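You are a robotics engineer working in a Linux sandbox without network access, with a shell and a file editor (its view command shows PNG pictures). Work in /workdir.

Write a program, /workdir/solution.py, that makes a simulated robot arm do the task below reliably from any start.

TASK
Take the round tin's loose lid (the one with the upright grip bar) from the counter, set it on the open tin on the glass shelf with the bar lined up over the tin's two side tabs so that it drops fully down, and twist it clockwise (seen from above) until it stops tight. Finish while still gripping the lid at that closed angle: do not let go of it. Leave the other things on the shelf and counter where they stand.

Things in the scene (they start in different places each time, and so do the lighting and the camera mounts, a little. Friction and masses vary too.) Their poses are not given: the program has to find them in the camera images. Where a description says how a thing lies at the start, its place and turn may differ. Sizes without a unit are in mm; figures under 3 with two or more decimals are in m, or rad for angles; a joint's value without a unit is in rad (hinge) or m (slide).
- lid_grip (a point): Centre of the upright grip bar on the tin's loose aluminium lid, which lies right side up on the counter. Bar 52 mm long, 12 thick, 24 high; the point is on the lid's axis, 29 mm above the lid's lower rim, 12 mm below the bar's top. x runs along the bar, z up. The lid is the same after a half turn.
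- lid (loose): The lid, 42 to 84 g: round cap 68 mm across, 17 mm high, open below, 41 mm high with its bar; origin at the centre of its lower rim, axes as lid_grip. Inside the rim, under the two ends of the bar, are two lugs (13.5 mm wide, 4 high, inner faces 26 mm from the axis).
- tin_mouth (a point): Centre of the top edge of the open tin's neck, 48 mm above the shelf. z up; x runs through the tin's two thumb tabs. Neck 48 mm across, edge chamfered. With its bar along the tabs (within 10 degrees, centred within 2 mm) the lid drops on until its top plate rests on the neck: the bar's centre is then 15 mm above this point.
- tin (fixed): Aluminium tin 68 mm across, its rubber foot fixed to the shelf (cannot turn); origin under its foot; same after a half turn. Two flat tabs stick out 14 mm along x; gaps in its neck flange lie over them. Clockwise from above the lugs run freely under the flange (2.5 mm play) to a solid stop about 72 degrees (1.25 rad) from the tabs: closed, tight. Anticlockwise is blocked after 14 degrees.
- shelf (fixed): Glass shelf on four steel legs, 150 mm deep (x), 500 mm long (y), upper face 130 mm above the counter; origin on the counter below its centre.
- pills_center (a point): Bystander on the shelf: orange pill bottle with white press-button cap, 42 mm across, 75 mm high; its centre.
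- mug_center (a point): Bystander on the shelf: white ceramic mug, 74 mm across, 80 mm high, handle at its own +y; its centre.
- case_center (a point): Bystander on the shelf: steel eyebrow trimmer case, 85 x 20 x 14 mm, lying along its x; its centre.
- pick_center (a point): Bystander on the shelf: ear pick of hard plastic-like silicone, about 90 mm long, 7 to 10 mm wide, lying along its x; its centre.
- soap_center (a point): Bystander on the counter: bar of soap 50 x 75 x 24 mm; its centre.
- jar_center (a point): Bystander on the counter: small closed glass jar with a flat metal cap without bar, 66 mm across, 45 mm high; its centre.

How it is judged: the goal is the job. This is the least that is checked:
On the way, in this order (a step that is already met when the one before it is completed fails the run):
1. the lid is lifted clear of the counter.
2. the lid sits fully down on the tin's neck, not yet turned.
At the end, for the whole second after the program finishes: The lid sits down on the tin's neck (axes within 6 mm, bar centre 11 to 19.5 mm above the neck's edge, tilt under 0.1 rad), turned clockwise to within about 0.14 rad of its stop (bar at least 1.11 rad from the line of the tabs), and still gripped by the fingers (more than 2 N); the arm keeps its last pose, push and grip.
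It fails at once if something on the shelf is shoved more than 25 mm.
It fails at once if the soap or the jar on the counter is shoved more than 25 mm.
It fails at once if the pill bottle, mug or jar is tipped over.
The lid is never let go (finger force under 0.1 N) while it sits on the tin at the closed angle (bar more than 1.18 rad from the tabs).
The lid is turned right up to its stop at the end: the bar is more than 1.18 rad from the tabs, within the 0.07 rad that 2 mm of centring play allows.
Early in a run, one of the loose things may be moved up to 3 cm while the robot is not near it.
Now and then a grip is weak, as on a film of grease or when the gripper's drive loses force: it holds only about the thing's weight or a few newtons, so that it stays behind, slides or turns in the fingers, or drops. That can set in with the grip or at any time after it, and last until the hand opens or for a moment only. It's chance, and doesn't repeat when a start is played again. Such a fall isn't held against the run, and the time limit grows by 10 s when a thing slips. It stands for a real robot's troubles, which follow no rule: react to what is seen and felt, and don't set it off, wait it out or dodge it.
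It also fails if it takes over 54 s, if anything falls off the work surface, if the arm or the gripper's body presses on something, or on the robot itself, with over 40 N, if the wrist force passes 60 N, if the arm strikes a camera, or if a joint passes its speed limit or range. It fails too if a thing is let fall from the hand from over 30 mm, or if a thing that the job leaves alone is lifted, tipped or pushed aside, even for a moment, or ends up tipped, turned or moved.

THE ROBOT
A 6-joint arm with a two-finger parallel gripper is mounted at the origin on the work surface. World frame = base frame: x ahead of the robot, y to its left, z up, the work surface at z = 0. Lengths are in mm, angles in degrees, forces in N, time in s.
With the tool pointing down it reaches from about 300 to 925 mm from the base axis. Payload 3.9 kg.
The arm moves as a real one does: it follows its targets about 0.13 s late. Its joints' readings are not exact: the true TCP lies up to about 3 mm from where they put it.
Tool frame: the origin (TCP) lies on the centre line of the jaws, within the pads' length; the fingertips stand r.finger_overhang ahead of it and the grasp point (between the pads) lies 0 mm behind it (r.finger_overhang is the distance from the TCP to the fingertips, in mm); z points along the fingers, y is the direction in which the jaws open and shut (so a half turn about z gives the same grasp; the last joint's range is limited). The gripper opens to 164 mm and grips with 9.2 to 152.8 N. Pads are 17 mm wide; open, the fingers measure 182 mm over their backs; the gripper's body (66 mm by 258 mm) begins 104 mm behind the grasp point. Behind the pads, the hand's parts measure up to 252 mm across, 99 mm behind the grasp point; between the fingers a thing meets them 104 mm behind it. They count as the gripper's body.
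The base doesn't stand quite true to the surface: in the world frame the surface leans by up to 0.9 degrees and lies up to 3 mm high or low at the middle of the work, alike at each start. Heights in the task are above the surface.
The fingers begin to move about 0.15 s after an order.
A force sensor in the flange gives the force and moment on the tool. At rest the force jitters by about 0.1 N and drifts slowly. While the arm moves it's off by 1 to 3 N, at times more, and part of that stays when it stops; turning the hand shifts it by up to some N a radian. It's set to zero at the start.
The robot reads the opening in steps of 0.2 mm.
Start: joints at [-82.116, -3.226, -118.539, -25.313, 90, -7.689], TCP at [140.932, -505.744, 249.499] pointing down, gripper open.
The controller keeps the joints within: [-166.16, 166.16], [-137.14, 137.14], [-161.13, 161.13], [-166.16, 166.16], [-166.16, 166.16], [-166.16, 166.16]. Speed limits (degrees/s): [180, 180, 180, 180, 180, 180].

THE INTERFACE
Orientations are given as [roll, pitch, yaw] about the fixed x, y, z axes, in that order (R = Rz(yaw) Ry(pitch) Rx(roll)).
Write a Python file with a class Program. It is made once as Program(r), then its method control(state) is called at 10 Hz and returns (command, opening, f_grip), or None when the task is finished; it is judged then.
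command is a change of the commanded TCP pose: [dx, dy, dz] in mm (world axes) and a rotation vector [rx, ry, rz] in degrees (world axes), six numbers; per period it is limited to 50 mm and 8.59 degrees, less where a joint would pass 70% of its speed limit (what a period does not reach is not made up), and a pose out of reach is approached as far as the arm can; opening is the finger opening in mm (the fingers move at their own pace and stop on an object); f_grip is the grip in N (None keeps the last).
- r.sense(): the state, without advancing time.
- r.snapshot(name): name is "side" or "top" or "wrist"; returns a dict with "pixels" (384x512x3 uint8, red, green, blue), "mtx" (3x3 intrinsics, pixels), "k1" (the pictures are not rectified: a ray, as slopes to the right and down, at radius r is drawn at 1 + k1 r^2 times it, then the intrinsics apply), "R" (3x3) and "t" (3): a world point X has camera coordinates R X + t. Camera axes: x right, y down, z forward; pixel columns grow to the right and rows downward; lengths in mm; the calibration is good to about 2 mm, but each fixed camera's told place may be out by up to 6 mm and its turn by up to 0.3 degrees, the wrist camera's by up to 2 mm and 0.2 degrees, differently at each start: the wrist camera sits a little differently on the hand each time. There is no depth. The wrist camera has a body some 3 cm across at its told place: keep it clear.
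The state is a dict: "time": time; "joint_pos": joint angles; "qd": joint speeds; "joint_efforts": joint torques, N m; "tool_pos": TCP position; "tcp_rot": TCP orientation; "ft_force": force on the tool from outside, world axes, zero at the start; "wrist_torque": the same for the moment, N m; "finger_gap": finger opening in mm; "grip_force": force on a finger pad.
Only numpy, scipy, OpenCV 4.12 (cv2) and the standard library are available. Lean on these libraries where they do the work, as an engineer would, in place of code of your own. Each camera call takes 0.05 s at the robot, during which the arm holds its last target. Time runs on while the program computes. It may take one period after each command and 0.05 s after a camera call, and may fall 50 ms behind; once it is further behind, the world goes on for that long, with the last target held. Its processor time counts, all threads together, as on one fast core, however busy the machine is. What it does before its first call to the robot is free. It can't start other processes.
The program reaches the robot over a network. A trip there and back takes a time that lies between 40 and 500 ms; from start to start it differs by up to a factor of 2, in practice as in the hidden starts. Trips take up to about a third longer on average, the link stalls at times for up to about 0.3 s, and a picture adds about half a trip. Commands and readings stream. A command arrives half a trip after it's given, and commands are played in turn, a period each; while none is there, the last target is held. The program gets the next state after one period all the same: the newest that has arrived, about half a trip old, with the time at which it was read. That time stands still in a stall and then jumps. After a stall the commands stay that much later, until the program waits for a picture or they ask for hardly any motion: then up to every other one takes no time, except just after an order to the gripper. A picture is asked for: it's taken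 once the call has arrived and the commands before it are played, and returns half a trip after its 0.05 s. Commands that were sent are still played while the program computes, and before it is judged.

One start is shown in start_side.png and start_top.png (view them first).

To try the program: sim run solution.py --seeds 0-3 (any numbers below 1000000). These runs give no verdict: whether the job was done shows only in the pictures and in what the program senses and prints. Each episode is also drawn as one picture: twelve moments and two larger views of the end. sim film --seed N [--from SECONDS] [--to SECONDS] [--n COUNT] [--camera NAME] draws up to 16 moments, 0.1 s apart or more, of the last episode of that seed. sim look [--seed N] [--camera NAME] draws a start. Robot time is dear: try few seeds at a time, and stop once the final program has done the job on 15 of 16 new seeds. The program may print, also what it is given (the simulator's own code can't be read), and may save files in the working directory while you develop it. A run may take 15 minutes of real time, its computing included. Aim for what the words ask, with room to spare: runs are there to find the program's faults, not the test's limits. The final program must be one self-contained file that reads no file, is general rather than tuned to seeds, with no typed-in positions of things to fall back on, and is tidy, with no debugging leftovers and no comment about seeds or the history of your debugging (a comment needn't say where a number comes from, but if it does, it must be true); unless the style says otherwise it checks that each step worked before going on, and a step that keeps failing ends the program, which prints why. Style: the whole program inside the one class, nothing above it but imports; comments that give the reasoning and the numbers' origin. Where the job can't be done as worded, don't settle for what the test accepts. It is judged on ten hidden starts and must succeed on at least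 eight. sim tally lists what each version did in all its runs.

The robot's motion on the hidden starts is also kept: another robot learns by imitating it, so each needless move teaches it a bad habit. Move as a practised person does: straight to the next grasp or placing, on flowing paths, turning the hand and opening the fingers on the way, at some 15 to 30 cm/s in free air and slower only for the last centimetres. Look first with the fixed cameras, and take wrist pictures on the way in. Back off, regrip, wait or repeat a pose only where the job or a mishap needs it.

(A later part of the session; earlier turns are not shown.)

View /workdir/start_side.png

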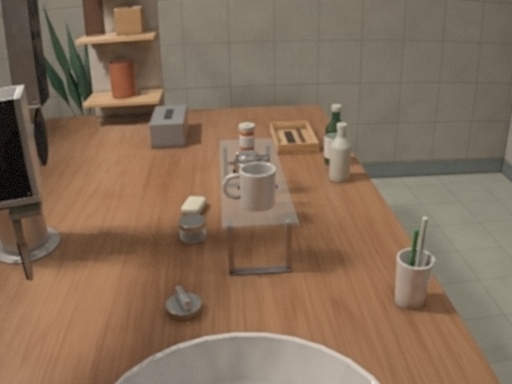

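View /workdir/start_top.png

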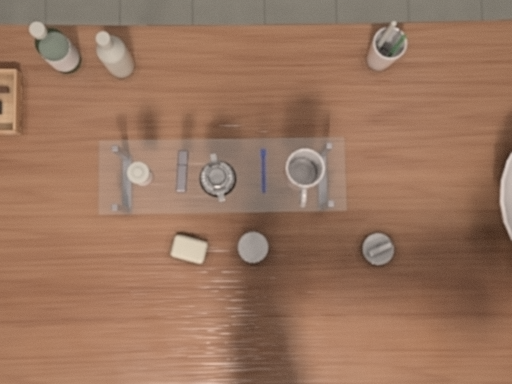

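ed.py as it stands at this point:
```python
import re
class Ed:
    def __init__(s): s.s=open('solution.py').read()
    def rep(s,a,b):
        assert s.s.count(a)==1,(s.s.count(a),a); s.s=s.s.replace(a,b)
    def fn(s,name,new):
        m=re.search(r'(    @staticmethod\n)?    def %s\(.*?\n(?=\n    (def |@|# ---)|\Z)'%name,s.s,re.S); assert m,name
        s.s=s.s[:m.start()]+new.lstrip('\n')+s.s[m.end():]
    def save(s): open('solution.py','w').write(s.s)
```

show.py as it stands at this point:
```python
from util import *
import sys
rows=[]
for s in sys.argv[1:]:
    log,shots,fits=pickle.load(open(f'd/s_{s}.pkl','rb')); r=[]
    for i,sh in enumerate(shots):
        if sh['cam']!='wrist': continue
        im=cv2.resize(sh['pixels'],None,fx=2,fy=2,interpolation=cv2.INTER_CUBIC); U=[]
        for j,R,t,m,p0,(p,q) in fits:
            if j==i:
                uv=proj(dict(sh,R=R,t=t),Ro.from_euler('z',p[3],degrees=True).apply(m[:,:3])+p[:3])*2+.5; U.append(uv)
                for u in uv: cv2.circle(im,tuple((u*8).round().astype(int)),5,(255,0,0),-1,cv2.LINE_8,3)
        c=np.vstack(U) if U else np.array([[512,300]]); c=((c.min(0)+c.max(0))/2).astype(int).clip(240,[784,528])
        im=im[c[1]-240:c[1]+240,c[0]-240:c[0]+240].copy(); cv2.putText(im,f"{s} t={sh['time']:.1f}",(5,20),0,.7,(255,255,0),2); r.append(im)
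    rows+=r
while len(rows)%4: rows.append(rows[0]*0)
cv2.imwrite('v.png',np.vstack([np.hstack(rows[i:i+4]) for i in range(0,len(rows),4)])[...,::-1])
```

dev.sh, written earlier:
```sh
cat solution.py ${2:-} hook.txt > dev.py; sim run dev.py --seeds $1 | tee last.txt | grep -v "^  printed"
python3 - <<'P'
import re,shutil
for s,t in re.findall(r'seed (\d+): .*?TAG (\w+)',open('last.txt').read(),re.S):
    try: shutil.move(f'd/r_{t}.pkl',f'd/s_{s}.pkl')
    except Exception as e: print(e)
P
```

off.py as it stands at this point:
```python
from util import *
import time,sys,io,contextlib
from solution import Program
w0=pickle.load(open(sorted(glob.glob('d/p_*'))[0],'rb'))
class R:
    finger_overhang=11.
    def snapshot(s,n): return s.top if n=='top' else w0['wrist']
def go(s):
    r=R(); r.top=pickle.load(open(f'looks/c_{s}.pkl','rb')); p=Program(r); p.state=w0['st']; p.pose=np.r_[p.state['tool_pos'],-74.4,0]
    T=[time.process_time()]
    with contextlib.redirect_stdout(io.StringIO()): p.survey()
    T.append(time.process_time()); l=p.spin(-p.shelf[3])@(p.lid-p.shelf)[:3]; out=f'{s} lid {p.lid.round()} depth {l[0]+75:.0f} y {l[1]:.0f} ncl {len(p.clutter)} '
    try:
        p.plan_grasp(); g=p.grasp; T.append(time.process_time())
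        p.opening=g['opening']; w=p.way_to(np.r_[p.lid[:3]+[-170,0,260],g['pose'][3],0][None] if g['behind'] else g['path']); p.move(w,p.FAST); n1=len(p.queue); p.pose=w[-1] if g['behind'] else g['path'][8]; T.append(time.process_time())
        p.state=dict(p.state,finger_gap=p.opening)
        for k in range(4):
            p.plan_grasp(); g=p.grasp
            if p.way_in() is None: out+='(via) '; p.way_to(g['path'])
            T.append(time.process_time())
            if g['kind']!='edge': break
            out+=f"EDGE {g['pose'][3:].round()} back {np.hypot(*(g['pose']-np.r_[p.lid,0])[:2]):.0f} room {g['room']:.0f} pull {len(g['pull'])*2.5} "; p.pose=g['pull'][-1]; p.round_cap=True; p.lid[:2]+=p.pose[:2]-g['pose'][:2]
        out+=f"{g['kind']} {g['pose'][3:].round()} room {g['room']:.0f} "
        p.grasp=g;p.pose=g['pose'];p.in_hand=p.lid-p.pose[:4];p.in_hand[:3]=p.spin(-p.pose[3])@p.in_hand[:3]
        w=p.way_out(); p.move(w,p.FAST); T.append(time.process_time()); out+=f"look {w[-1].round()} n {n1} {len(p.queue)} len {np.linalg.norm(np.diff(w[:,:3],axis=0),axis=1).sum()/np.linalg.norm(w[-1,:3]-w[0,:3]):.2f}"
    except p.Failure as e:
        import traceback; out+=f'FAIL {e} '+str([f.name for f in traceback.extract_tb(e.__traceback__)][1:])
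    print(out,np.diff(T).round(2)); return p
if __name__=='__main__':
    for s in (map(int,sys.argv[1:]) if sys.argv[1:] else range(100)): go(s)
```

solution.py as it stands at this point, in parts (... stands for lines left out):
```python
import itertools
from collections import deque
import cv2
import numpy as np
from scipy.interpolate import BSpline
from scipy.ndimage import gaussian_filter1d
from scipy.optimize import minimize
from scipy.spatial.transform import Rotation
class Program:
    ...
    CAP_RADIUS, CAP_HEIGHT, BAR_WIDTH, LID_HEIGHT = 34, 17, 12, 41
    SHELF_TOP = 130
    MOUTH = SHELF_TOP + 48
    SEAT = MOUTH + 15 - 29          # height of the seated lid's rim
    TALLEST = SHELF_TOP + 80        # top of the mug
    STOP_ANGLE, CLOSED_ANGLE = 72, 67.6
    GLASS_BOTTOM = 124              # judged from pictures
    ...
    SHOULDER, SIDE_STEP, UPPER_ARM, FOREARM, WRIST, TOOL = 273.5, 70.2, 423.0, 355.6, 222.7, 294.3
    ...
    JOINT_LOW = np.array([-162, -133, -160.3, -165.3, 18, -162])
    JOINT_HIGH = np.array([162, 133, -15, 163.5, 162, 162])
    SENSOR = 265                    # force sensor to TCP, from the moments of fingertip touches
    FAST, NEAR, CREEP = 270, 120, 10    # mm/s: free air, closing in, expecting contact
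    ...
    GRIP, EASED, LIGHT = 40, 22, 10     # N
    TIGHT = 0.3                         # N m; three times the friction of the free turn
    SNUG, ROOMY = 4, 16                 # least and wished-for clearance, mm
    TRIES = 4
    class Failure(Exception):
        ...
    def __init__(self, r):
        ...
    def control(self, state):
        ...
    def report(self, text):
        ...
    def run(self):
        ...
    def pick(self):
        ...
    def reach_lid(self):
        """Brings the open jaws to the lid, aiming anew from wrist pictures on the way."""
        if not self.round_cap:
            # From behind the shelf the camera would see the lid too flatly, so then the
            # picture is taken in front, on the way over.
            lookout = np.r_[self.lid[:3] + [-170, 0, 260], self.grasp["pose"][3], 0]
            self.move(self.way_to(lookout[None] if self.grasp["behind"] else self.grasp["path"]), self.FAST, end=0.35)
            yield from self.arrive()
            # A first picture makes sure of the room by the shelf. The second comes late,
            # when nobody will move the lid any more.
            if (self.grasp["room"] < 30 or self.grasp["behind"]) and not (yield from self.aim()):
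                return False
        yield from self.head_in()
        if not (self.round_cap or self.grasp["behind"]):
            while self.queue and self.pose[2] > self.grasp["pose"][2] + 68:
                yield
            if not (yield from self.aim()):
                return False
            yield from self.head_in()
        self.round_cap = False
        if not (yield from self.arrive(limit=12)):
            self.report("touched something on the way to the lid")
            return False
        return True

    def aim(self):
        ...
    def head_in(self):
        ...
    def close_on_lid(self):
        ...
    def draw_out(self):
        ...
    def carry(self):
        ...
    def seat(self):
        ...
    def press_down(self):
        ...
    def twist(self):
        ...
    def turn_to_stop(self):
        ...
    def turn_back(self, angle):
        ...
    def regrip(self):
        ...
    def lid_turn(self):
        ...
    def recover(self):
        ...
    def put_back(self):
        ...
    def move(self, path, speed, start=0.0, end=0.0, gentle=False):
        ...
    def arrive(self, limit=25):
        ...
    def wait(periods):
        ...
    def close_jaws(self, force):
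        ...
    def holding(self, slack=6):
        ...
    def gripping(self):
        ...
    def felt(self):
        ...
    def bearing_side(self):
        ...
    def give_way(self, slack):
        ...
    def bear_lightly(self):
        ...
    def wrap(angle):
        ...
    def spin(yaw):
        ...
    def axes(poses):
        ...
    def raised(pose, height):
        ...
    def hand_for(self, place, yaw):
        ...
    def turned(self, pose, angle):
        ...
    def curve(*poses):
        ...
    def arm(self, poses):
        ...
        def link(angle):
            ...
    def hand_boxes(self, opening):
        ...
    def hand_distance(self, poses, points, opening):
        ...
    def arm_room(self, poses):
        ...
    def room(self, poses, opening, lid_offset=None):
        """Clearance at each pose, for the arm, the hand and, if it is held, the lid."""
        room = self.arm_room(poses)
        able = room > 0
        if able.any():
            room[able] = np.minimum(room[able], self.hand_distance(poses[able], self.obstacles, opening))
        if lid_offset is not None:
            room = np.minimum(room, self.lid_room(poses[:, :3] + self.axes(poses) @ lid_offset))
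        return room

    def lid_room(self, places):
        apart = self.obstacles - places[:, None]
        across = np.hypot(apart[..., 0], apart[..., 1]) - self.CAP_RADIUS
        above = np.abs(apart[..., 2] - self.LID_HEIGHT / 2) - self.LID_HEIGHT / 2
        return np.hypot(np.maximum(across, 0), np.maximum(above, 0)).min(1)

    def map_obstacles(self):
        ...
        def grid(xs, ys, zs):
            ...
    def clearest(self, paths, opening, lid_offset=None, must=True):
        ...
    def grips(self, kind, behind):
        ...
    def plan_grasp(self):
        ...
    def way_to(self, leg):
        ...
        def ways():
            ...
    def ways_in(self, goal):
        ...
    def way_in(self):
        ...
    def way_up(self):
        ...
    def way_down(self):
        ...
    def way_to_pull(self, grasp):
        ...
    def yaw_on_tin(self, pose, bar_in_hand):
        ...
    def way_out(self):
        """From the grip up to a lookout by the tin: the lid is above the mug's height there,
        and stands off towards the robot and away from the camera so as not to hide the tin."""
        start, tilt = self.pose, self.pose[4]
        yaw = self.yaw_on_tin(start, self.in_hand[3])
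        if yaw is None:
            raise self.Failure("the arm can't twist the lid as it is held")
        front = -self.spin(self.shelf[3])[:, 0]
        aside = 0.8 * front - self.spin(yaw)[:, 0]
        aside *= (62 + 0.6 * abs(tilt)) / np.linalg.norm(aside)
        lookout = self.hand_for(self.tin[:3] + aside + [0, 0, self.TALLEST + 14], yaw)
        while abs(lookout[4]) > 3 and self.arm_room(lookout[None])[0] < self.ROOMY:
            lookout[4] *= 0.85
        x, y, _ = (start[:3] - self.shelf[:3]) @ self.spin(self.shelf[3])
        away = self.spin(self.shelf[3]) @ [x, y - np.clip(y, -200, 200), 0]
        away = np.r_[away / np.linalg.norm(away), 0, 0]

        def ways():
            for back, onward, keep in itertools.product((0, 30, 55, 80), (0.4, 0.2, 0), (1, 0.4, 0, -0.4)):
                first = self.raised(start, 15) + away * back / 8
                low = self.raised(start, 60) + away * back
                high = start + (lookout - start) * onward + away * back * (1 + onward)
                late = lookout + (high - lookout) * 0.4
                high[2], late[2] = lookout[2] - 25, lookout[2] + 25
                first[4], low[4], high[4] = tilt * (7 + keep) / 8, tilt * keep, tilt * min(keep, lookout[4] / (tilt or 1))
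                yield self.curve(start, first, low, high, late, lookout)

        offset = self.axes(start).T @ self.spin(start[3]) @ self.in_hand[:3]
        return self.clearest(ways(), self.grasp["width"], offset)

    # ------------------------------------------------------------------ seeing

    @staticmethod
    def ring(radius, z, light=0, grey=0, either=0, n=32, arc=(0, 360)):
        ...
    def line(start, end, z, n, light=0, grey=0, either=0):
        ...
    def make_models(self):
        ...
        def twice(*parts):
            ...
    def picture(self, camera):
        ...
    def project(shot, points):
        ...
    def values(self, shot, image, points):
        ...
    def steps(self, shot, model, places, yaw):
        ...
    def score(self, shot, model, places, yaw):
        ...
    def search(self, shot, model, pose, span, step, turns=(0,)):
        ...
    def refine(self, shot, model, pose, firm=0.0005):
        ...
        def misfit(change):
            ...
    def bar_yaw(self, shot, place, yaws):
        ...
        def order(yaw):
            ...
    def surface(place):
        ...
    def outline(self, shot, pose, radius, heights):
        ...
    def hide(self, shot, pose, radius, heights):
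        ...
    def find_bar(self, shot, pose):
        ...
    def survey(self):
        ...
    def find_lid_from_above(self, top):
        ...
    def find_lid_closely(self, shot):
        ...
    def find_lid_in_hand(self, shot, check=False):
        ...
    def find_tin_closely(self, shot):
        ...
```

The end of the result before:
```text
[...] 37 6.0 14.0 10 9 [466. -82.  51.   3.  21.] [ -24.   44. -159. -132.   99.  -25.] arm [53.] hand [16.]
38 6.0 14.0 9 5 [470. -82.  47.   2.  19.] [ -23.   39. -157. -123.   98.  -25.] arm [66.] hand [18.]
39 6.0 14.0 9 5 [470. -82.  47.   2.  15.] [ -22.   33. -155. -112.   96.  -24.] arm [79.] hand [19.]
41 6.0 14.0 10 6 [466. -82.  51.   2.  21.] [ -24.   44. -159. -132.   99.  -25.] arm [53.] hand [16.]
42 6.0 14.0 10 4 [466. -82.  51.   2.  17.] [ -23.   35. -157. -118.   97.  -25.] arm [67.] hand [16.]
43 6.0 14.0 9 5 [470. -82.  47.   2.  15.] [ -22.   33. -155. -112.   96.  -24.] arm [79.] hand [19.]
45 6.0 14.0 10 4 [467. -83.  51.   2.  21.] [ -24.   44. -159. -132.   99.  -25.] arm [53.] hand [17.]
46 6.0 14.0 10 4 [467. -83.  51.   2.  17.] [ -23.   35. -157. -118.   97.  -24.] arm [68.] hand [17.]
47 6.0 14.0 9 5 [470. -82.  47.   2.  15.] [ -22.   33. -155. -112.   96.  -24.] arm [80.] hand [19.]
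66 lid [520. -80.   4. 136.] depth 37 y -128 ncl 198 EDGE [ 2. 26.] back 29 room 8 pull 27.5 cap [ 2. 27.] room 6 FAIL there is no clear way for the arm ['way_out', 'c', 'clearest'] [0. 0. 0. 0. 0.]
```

```bash
cd /workdir; python3 - <<'E'
from ed import Ed
e=Ed()
i=e.s.index("            for back, onward, keep in"); j=e.s.index("        offset = self.axes(start)")
e.s=e.s[:i]+'''            for steep, back, onward, keep in itertools.product((0, 1), (0, 30, 55, 80), (0.4, 0.2, 0), (1, 0.4, -0.2)):
                first = self.raised(start, 15 + 20 * steep) + away * back / 8
                low = self.raised(start, 60 + 20 * steep) + away * back
                high = start + (lookout - start) * onward + away * back * (1 + onward)
                late = lookout + (high - lookout) * 0.4
                high[2], late[2] = lookout[2] - 25 + 70 * steep, lookout[2] + 25
                first[4], low[4] = tilt * (7 + keep) / 8, tilt * keep
                high[4] = min(low[4], lookout[4], key=abs)
                yield self.curve(start, first, low, high, late, lookout)

'''+e.s[j:]
e.rep("lookout = np.r_[self.lid[:3] + [-170, 0, 260], self.grasp[\"pose\"][3], 0]","lookout = np.array([max(self.lid[0] - 170, 360), self.lid[1], 260, self.grasp[\"pose\"][3], 0])")
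e.rep('''            room = np.minimum(room, self.lid_room(poses[:, :3] + self.axes(poses) @ lid_offset))
''','''            dip = self.CAP_RADIUS * np.abs(np.sin(np.radians(poses[:, 4:] - self.grasp["pose"][4])))
            room = np.minimum(room, self.lid_room(poses[:, :3] + self.axes(poses) @ lid_offset, dip))
''')
e.rep("def lid_room(self, places):\n",'def lid_room(self, places, dip=0):\n        """Clearance of the lid at each of the places, its rim dipping by dip when tilted."""\n')
e.rep('''        above = np.abs(apart[..., 2] - self.LID_HEIGHT / 2) - self.LID_HEIGHT / 2
''','''        above = np.maximum(apart[..., 2] - self.LID_HEIGHT, -apart[..., 2] - dip)
''')
e.save()
s=open('off.py').read().replace("np.r_[p.lid[:3]+[-170,0,260],g['pose'][3],0]","np.r_[max(p.lid[0]-170,360),p.lid[1],260,g['pose'][3],0]")
open('off.py','w').write(s)
s=open('hook.txt').read().replace("import pickle, os","import pickle, os\nnp.set_printoptions(suppress=True)")
open('hook.txt','w').write(s)
E
export OMP_NUM_THREADS=1 OPENBLAS_NUM_THREADS=1; python3 off.py > o.txt; grep -E "EDGE|FAIL|via|^7 " o.txt;  bash dev.sh 1,2,55,60; python3 show.py 2 55 60
```

View /workdir/v.png

```text
2 lid [ 533. -212.    4.  140.] depth 64 y -54 ncl 172 (via) EDGE [ -3. -58.] back 10 room 16 pull 132.5 cap [-3. -8.] room 25 look [ 474. -288.  245.  -46.   -8.] n 18 19 len 1.41 [0.16 0.1  0.   0.1  0.03 0.09]
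4 lid [508. -17.   4. 176.] depth 61 y -126 ncl 184 (via) EDGE [  4. -62.] back 10 room 17 pull 135.0 cap [ 2. -8.] room 17 look [471. -21. 245. -51.  -8.] n 25 20 len 1.59 [0.16 0.09 0.   0.1  0.03 0.07]
7 lid [ 513. -196.    4.   16.] depth 47 y -291 ncl 123 cap [-94.  -8.] room 23 look [500. 140. 244. -57.  -8.] n 22 24 len 1.41 [0.16 0.03 0.   0.03 0.09]
55 lid [496. -75.   4. 128.] depth 26 y -24 ncl 181 EDGE [-3. 22.] back 29 room 11 pull 45.0 cap [-3. 14.] room 13 look [483.  -8. 245. -54.  14.] n 25 18 len 1.47 [0.2  0.06 0.   0.05 0.04 0.14]
58 lid [552. -16.   3. 108.] depth 51 y -79 ncl 167 (via) EDGE [  4. -64.] back 10 room 17 pull 145.0 cap [ 2. -8.] room 17 look [519.  51. 244.   7.  -8.] n 26 21 len 1.57 [0.16 0.1  0.   0.11 0.03 0.07]
60 lid [ 527. -236.    4.   12.] depth 45 y -66 ncl 186 EDGE [ 4. 38.] back 25 room 18 pull 92.5 cap [4. 8.] room 21 look [ 517. -387.  245.   84.    8.] n 19 17 len 1.21 [0.16 0.06 0.   0.06 0.03 0.02]
62 lid [478.  12.   4. 140.] depth 26 y 4 ncl 182 (via) EDGE [ -2. -66.] back 10 room 18 pull 170.0 cap [-2. -8.] room 26 look [ 481. -116.  245.  -77.   -8.] n 27 21 len 1.54 [0.16 0.09 0.   0.1  0.03 0.07]
66 lid [520. -80.   4. 136.] depth 37 y -128 ncl 198 EDGE [ 2. 26.] back 29 room 8 pull 27.5 cap [ 2. 27.] room 6 FAIL there is no clear way for the arm ['way_out', 'clearest'] [0.16 0.05 0.   0.05 0.03]
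71 lid [470.  70.   4. 104.] depth 10 y -25 ncl 152 EDGE [ 1. 20.] back 15 room 10 pull 55.0 cap [1. 4.] room 15 look [477. -97. 244.  26.   4.] n 30 16 len 1.20 [0.16 0.05 0.   0.05 0.02 0.02]
77 lid [ 483. -123.    4.   76.] depth 35 y -116 ncl 187 (via) EDGE [  8. -66.] back 16 room 14 pull 160.0 cap [  8. -20.] room 25 look [452. -34. 246.  35. -20.] n 21 19 len 1.40 [0.15 0.12 0.   0.13 0.03 0.1 ]
81 lid [558.   8.   3. 152.] depth 79 y 104 ncl 190 (via) EDGE [  0. -54.] back 10 room 17 pull 117.5 cap [ 0. -8.] room 26 look [ 487. -241.  245.  -44.   -8.] n 27 24 len 1.44 [0.16 0.09 0.   0.1  0.03 0.07]
98 lid [530. 112.   3. 176.] depth 69 y 60 ncl 200 (via) EDGE [ -1. -58.] back 10 room 19 pull 127.5 cap [-1. -8.] room 26 look [479. -71. 245. -78.  -8.] n 31 22 len 1.49 [0.26 0.15 0.   0.14 0.04 0.1 ]
seed 1: ran (14.79 s, 0.09 s of it while the program computed)
  peaks (forces smoothed over 0.04 s; joint_speed as a share of its limit): {'wrist_N': 18.62, 'joint_speed': 0.41}
    TAG 467481
      0.0 s  lid at [ 472. -233.    5.  116.], tin at [ 658. -119.    2.  167.]
      0.0 s     shelf [648.   54.    1.7   3.2]
      2.7 s     fit lid [ 479.29 -239.15    5.2     0.4 ] 0.53
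      2.7 s     bar 125.0
      3.3 s     fit lid [ 502.14 -249.25    4.66   -0.56] 0.53
      3.3 s     bar 125.0
      4.6 s  cap grip at [ 502. -249.   21.  -17.    4.], 20 mm clear
      5.1 s     fit lid [ -2.59   3.22 -16.9  -38.73] 0.21
      5.1 s     bar -37.8
      7.2 s     fit lid [ -3.01   2.92 -19.18 -34.82] 0.13
      7.2 s     bar -38.2
      7.2 s     fit tin [ 662.13 -122.9     2.3   166.57] 0.25
     10.4 s  lid down, +0.6 mm from where the seat was seen, after a slide of 0.0 mm
     13.3 s     fit lid [ -2.73   3.3  -18.64 -38.04] 0.15
     13.3 s     bar -38.8
     13.3 s  lid turned 73.8 degrees, tight
seed 2: ran (24.86 s, 0.42 s of it while the program computed)
  peaks (forces smoothed over 0.04 s; joint_speed as a share of its limit): {'wrist_N': 20.75, 'joint_speed': 0.47}
    TAG 2220a6
      0.0 s  lid at [ 536. -184.    4.  136.], tin at [ 536. -290.    4.   97.]
      0.0 s     shelf [ 549.  -131.     3.3   -2.8]
      2.6 s     fit lid [ 550.54 -170.12    3.74   -1.62] 0.12
      2.6 s  the lid is not where it was seen
      2.6 s     fit lid [ 550.04 -171.24    3.47    1.48] 0.13
      4.5 s  lid at [ 551. -173.    3.   84.], tin at [ 536. -290.    4.   97.]
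      4.5 s     shelf [ 549.  -131.     3.3   -2.8]
      7.0 s     fit lid [ 550.21 -170.14    3.24   -1.6 ] 0.16
      7.0 s     bar 118.0
      7.0 s     shelf [ 547.  -131.     3.3   -3. ]
     11.0 s  edge grip at [ 560. -171.   22.   -3.  -54.], 17 mm clear
     13.2 s     fit lid [ 660.18 -175.47    0.57    1.16] 0.28
     13.2 s     bar 117.5
     14.1 s  cap grip at [ 660. -175.   18.   -3.   -8.], 22 mm clear
     14.5 s     fit lid [  0.69   1.5  -17.19 -58.07] 0.19
     14.5 s     bar -58.5
     17.1 s     fit lid [ -0.07   1.75 -18.91 -57.95] 0.12
     17.1 s     bar -57.5
     17.1 s     fit tin [ 533.89 -290.52    3.25   96.59] 0.24
     20.5 s  lid down, -1.3 mm from where the seat was seen, after a slide of 0.0 mm
     23.4 s     fit lid [ -0.16   1.63 -17.77 -58.55] 0.17
     23.4 s     bar -60.0
     23.4 s  lid turned 75.8 degrees, tight
seed 55: ran (17.76 s, 0.3 s of it while the program computed)
  peaks (forces smoothed over 0.04 s; joint_speed as a share of its limit): {'wrist_N': 12.35, 'joint_speed': 0.51}
    TAG f3ffe2
      0.0 s  lid at [497. -73.   4. 128.], tin at [546. -42.   3.  78.]
      0.0 s     shelf [547.  -49.    3.2  -2. ]
      3.2 s     fit lid [495.31 -56.12   4.62  -0.76] 0.42
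      3.2 s     bar 136.0
      3.2 s     shelf [553.  -49.    3.2  -2. ]
      3.9 s     fit lid [494.98 -56.07   4.31   1.07] 0.42
      3.9 s     bar 135.5
      3.9 s     shelf [552.5 -49.    3.2  -2. ]
      4.9 s  edge grip at [470. -55.  23.  -2.  22.], 16 mm clear
      6.7 s     fit lid [434.31 -52.5    4.53   1.35] 0.48
      6.7 s     bar 136.0
      6.7 s     shelf [553.  -49.    3.2  -2. ]
      7.7 s  cap grip at [434. -52.  21.  -2.   4.], 12 mm clear
      8.1 s     fit lid [ -0.35   2.16 -16.62 -40.52] 0.15
      8.1 s     bar -43.0
     10.2 s     fit lid [ -0.88   2.22 -19.24 -41.07] 0.17
     10.2 s     bar -44.5
     10.2 s     fit tin [554.2  -43.54   3.45  78.87] 0.23
     13.3 s  lid down, +0.6 mm from where the seat was seen, after a slide of 0.0 mm
     16.2 s     fit lid [ -0.23   2.28 -17.63 -43.61] 0.16
     16.2 s     bar -43.0
     16.2 s  lid turned 71.8 degrees, tight
seed 60: ran (27.68 s, 0.31 s of it while the program computed)
  peaks (forces smoothed over 0.04 s; joint_speed as a share of its limit): {'wrist_N': 22.39, 'joint_speed': 0.52}
    TAG 69055c
      0.0 s  lid at [ 533. -212.    4.   12.], tin at [ 564. -312.    3.   92.]
      0.0 s     shelf [ 557.  -144.     3.2    3.5]
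      2.5 s     fit lid [ 533.22 -211.15    7.     -0.42] 0.36
      2.5 s     bar 12.5
      2.5 s     shelf [ 556.5 -144.     3.2    3.5]
      3.4 s     fit lid [ 533.07 -212.29    4.89   -2.55] 0.40
      3.4 s     bar 12.0
      3.4 s     shelf [ 555.5 -144.     3.2    3. ]
      4.5 s  edge grip at [ 504. -214.   24.    3.   36.], 14 mm clear
      6.0 s  missed the lid: jaws at 49.9 mm
      7.8 s     fit lid [ 549.38 -201.34    4.86   -2.94] 0.32
      7.8 s     bar 12.0
      7.8 s     shelf [ 555.5 -144.     3.2    3.2]
      9.3 s     fit lid [ 547.81 -201.      4.85   -0.83] 0.16
      9.3 s     bar 11.5
      9.3 s     shelf [ 554.5 -144.     3.2    3.2]
     13.6 s  edge grip at [ 558. -200.   23.    3.  -58.], 16 mm clear
     16.0 s     fit lid [ 677.81 -193.54   -0.33    0.31] 0.32
     16.0 s     bar 15.0
     16.9 s  cap grip at [ 678. -194.   17.    3.   -8.], 27 mm clear
     17.3 s     fit lid [  0.38   0.64 -17.    13.22] 0.20
     17.3 s     bar 10.2
     20.0 s     fit lid [ -0.09   0.61 -17.59  12.24] 0.19
     20.0 s     bar 12.2
     20.0 s     fit tin [ 560.69 -309.2     1.93   91.6 ] 0.23
     23.2 s  lid down, -0.5 mm from where the seat was seen, after a slide of 0.0 mm
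     26.2 s     fit lid [ -0.03   0.71 -17.07  15.49] 0.16
     26.2 s     bar 10.8
     26.2 s  lid turned 74.8 degrees, tight
seed 1 drawn, picture: /workdir/pics/film_18_1.png
seed 2 drawn, picture: /workdir/pics/film_18_2.png
seed 55 drawn, picture: /workdir/pics/film_18_55.png
seed 60 drawn, picture: /workdir/pics/film_18_60.png
4 run
```

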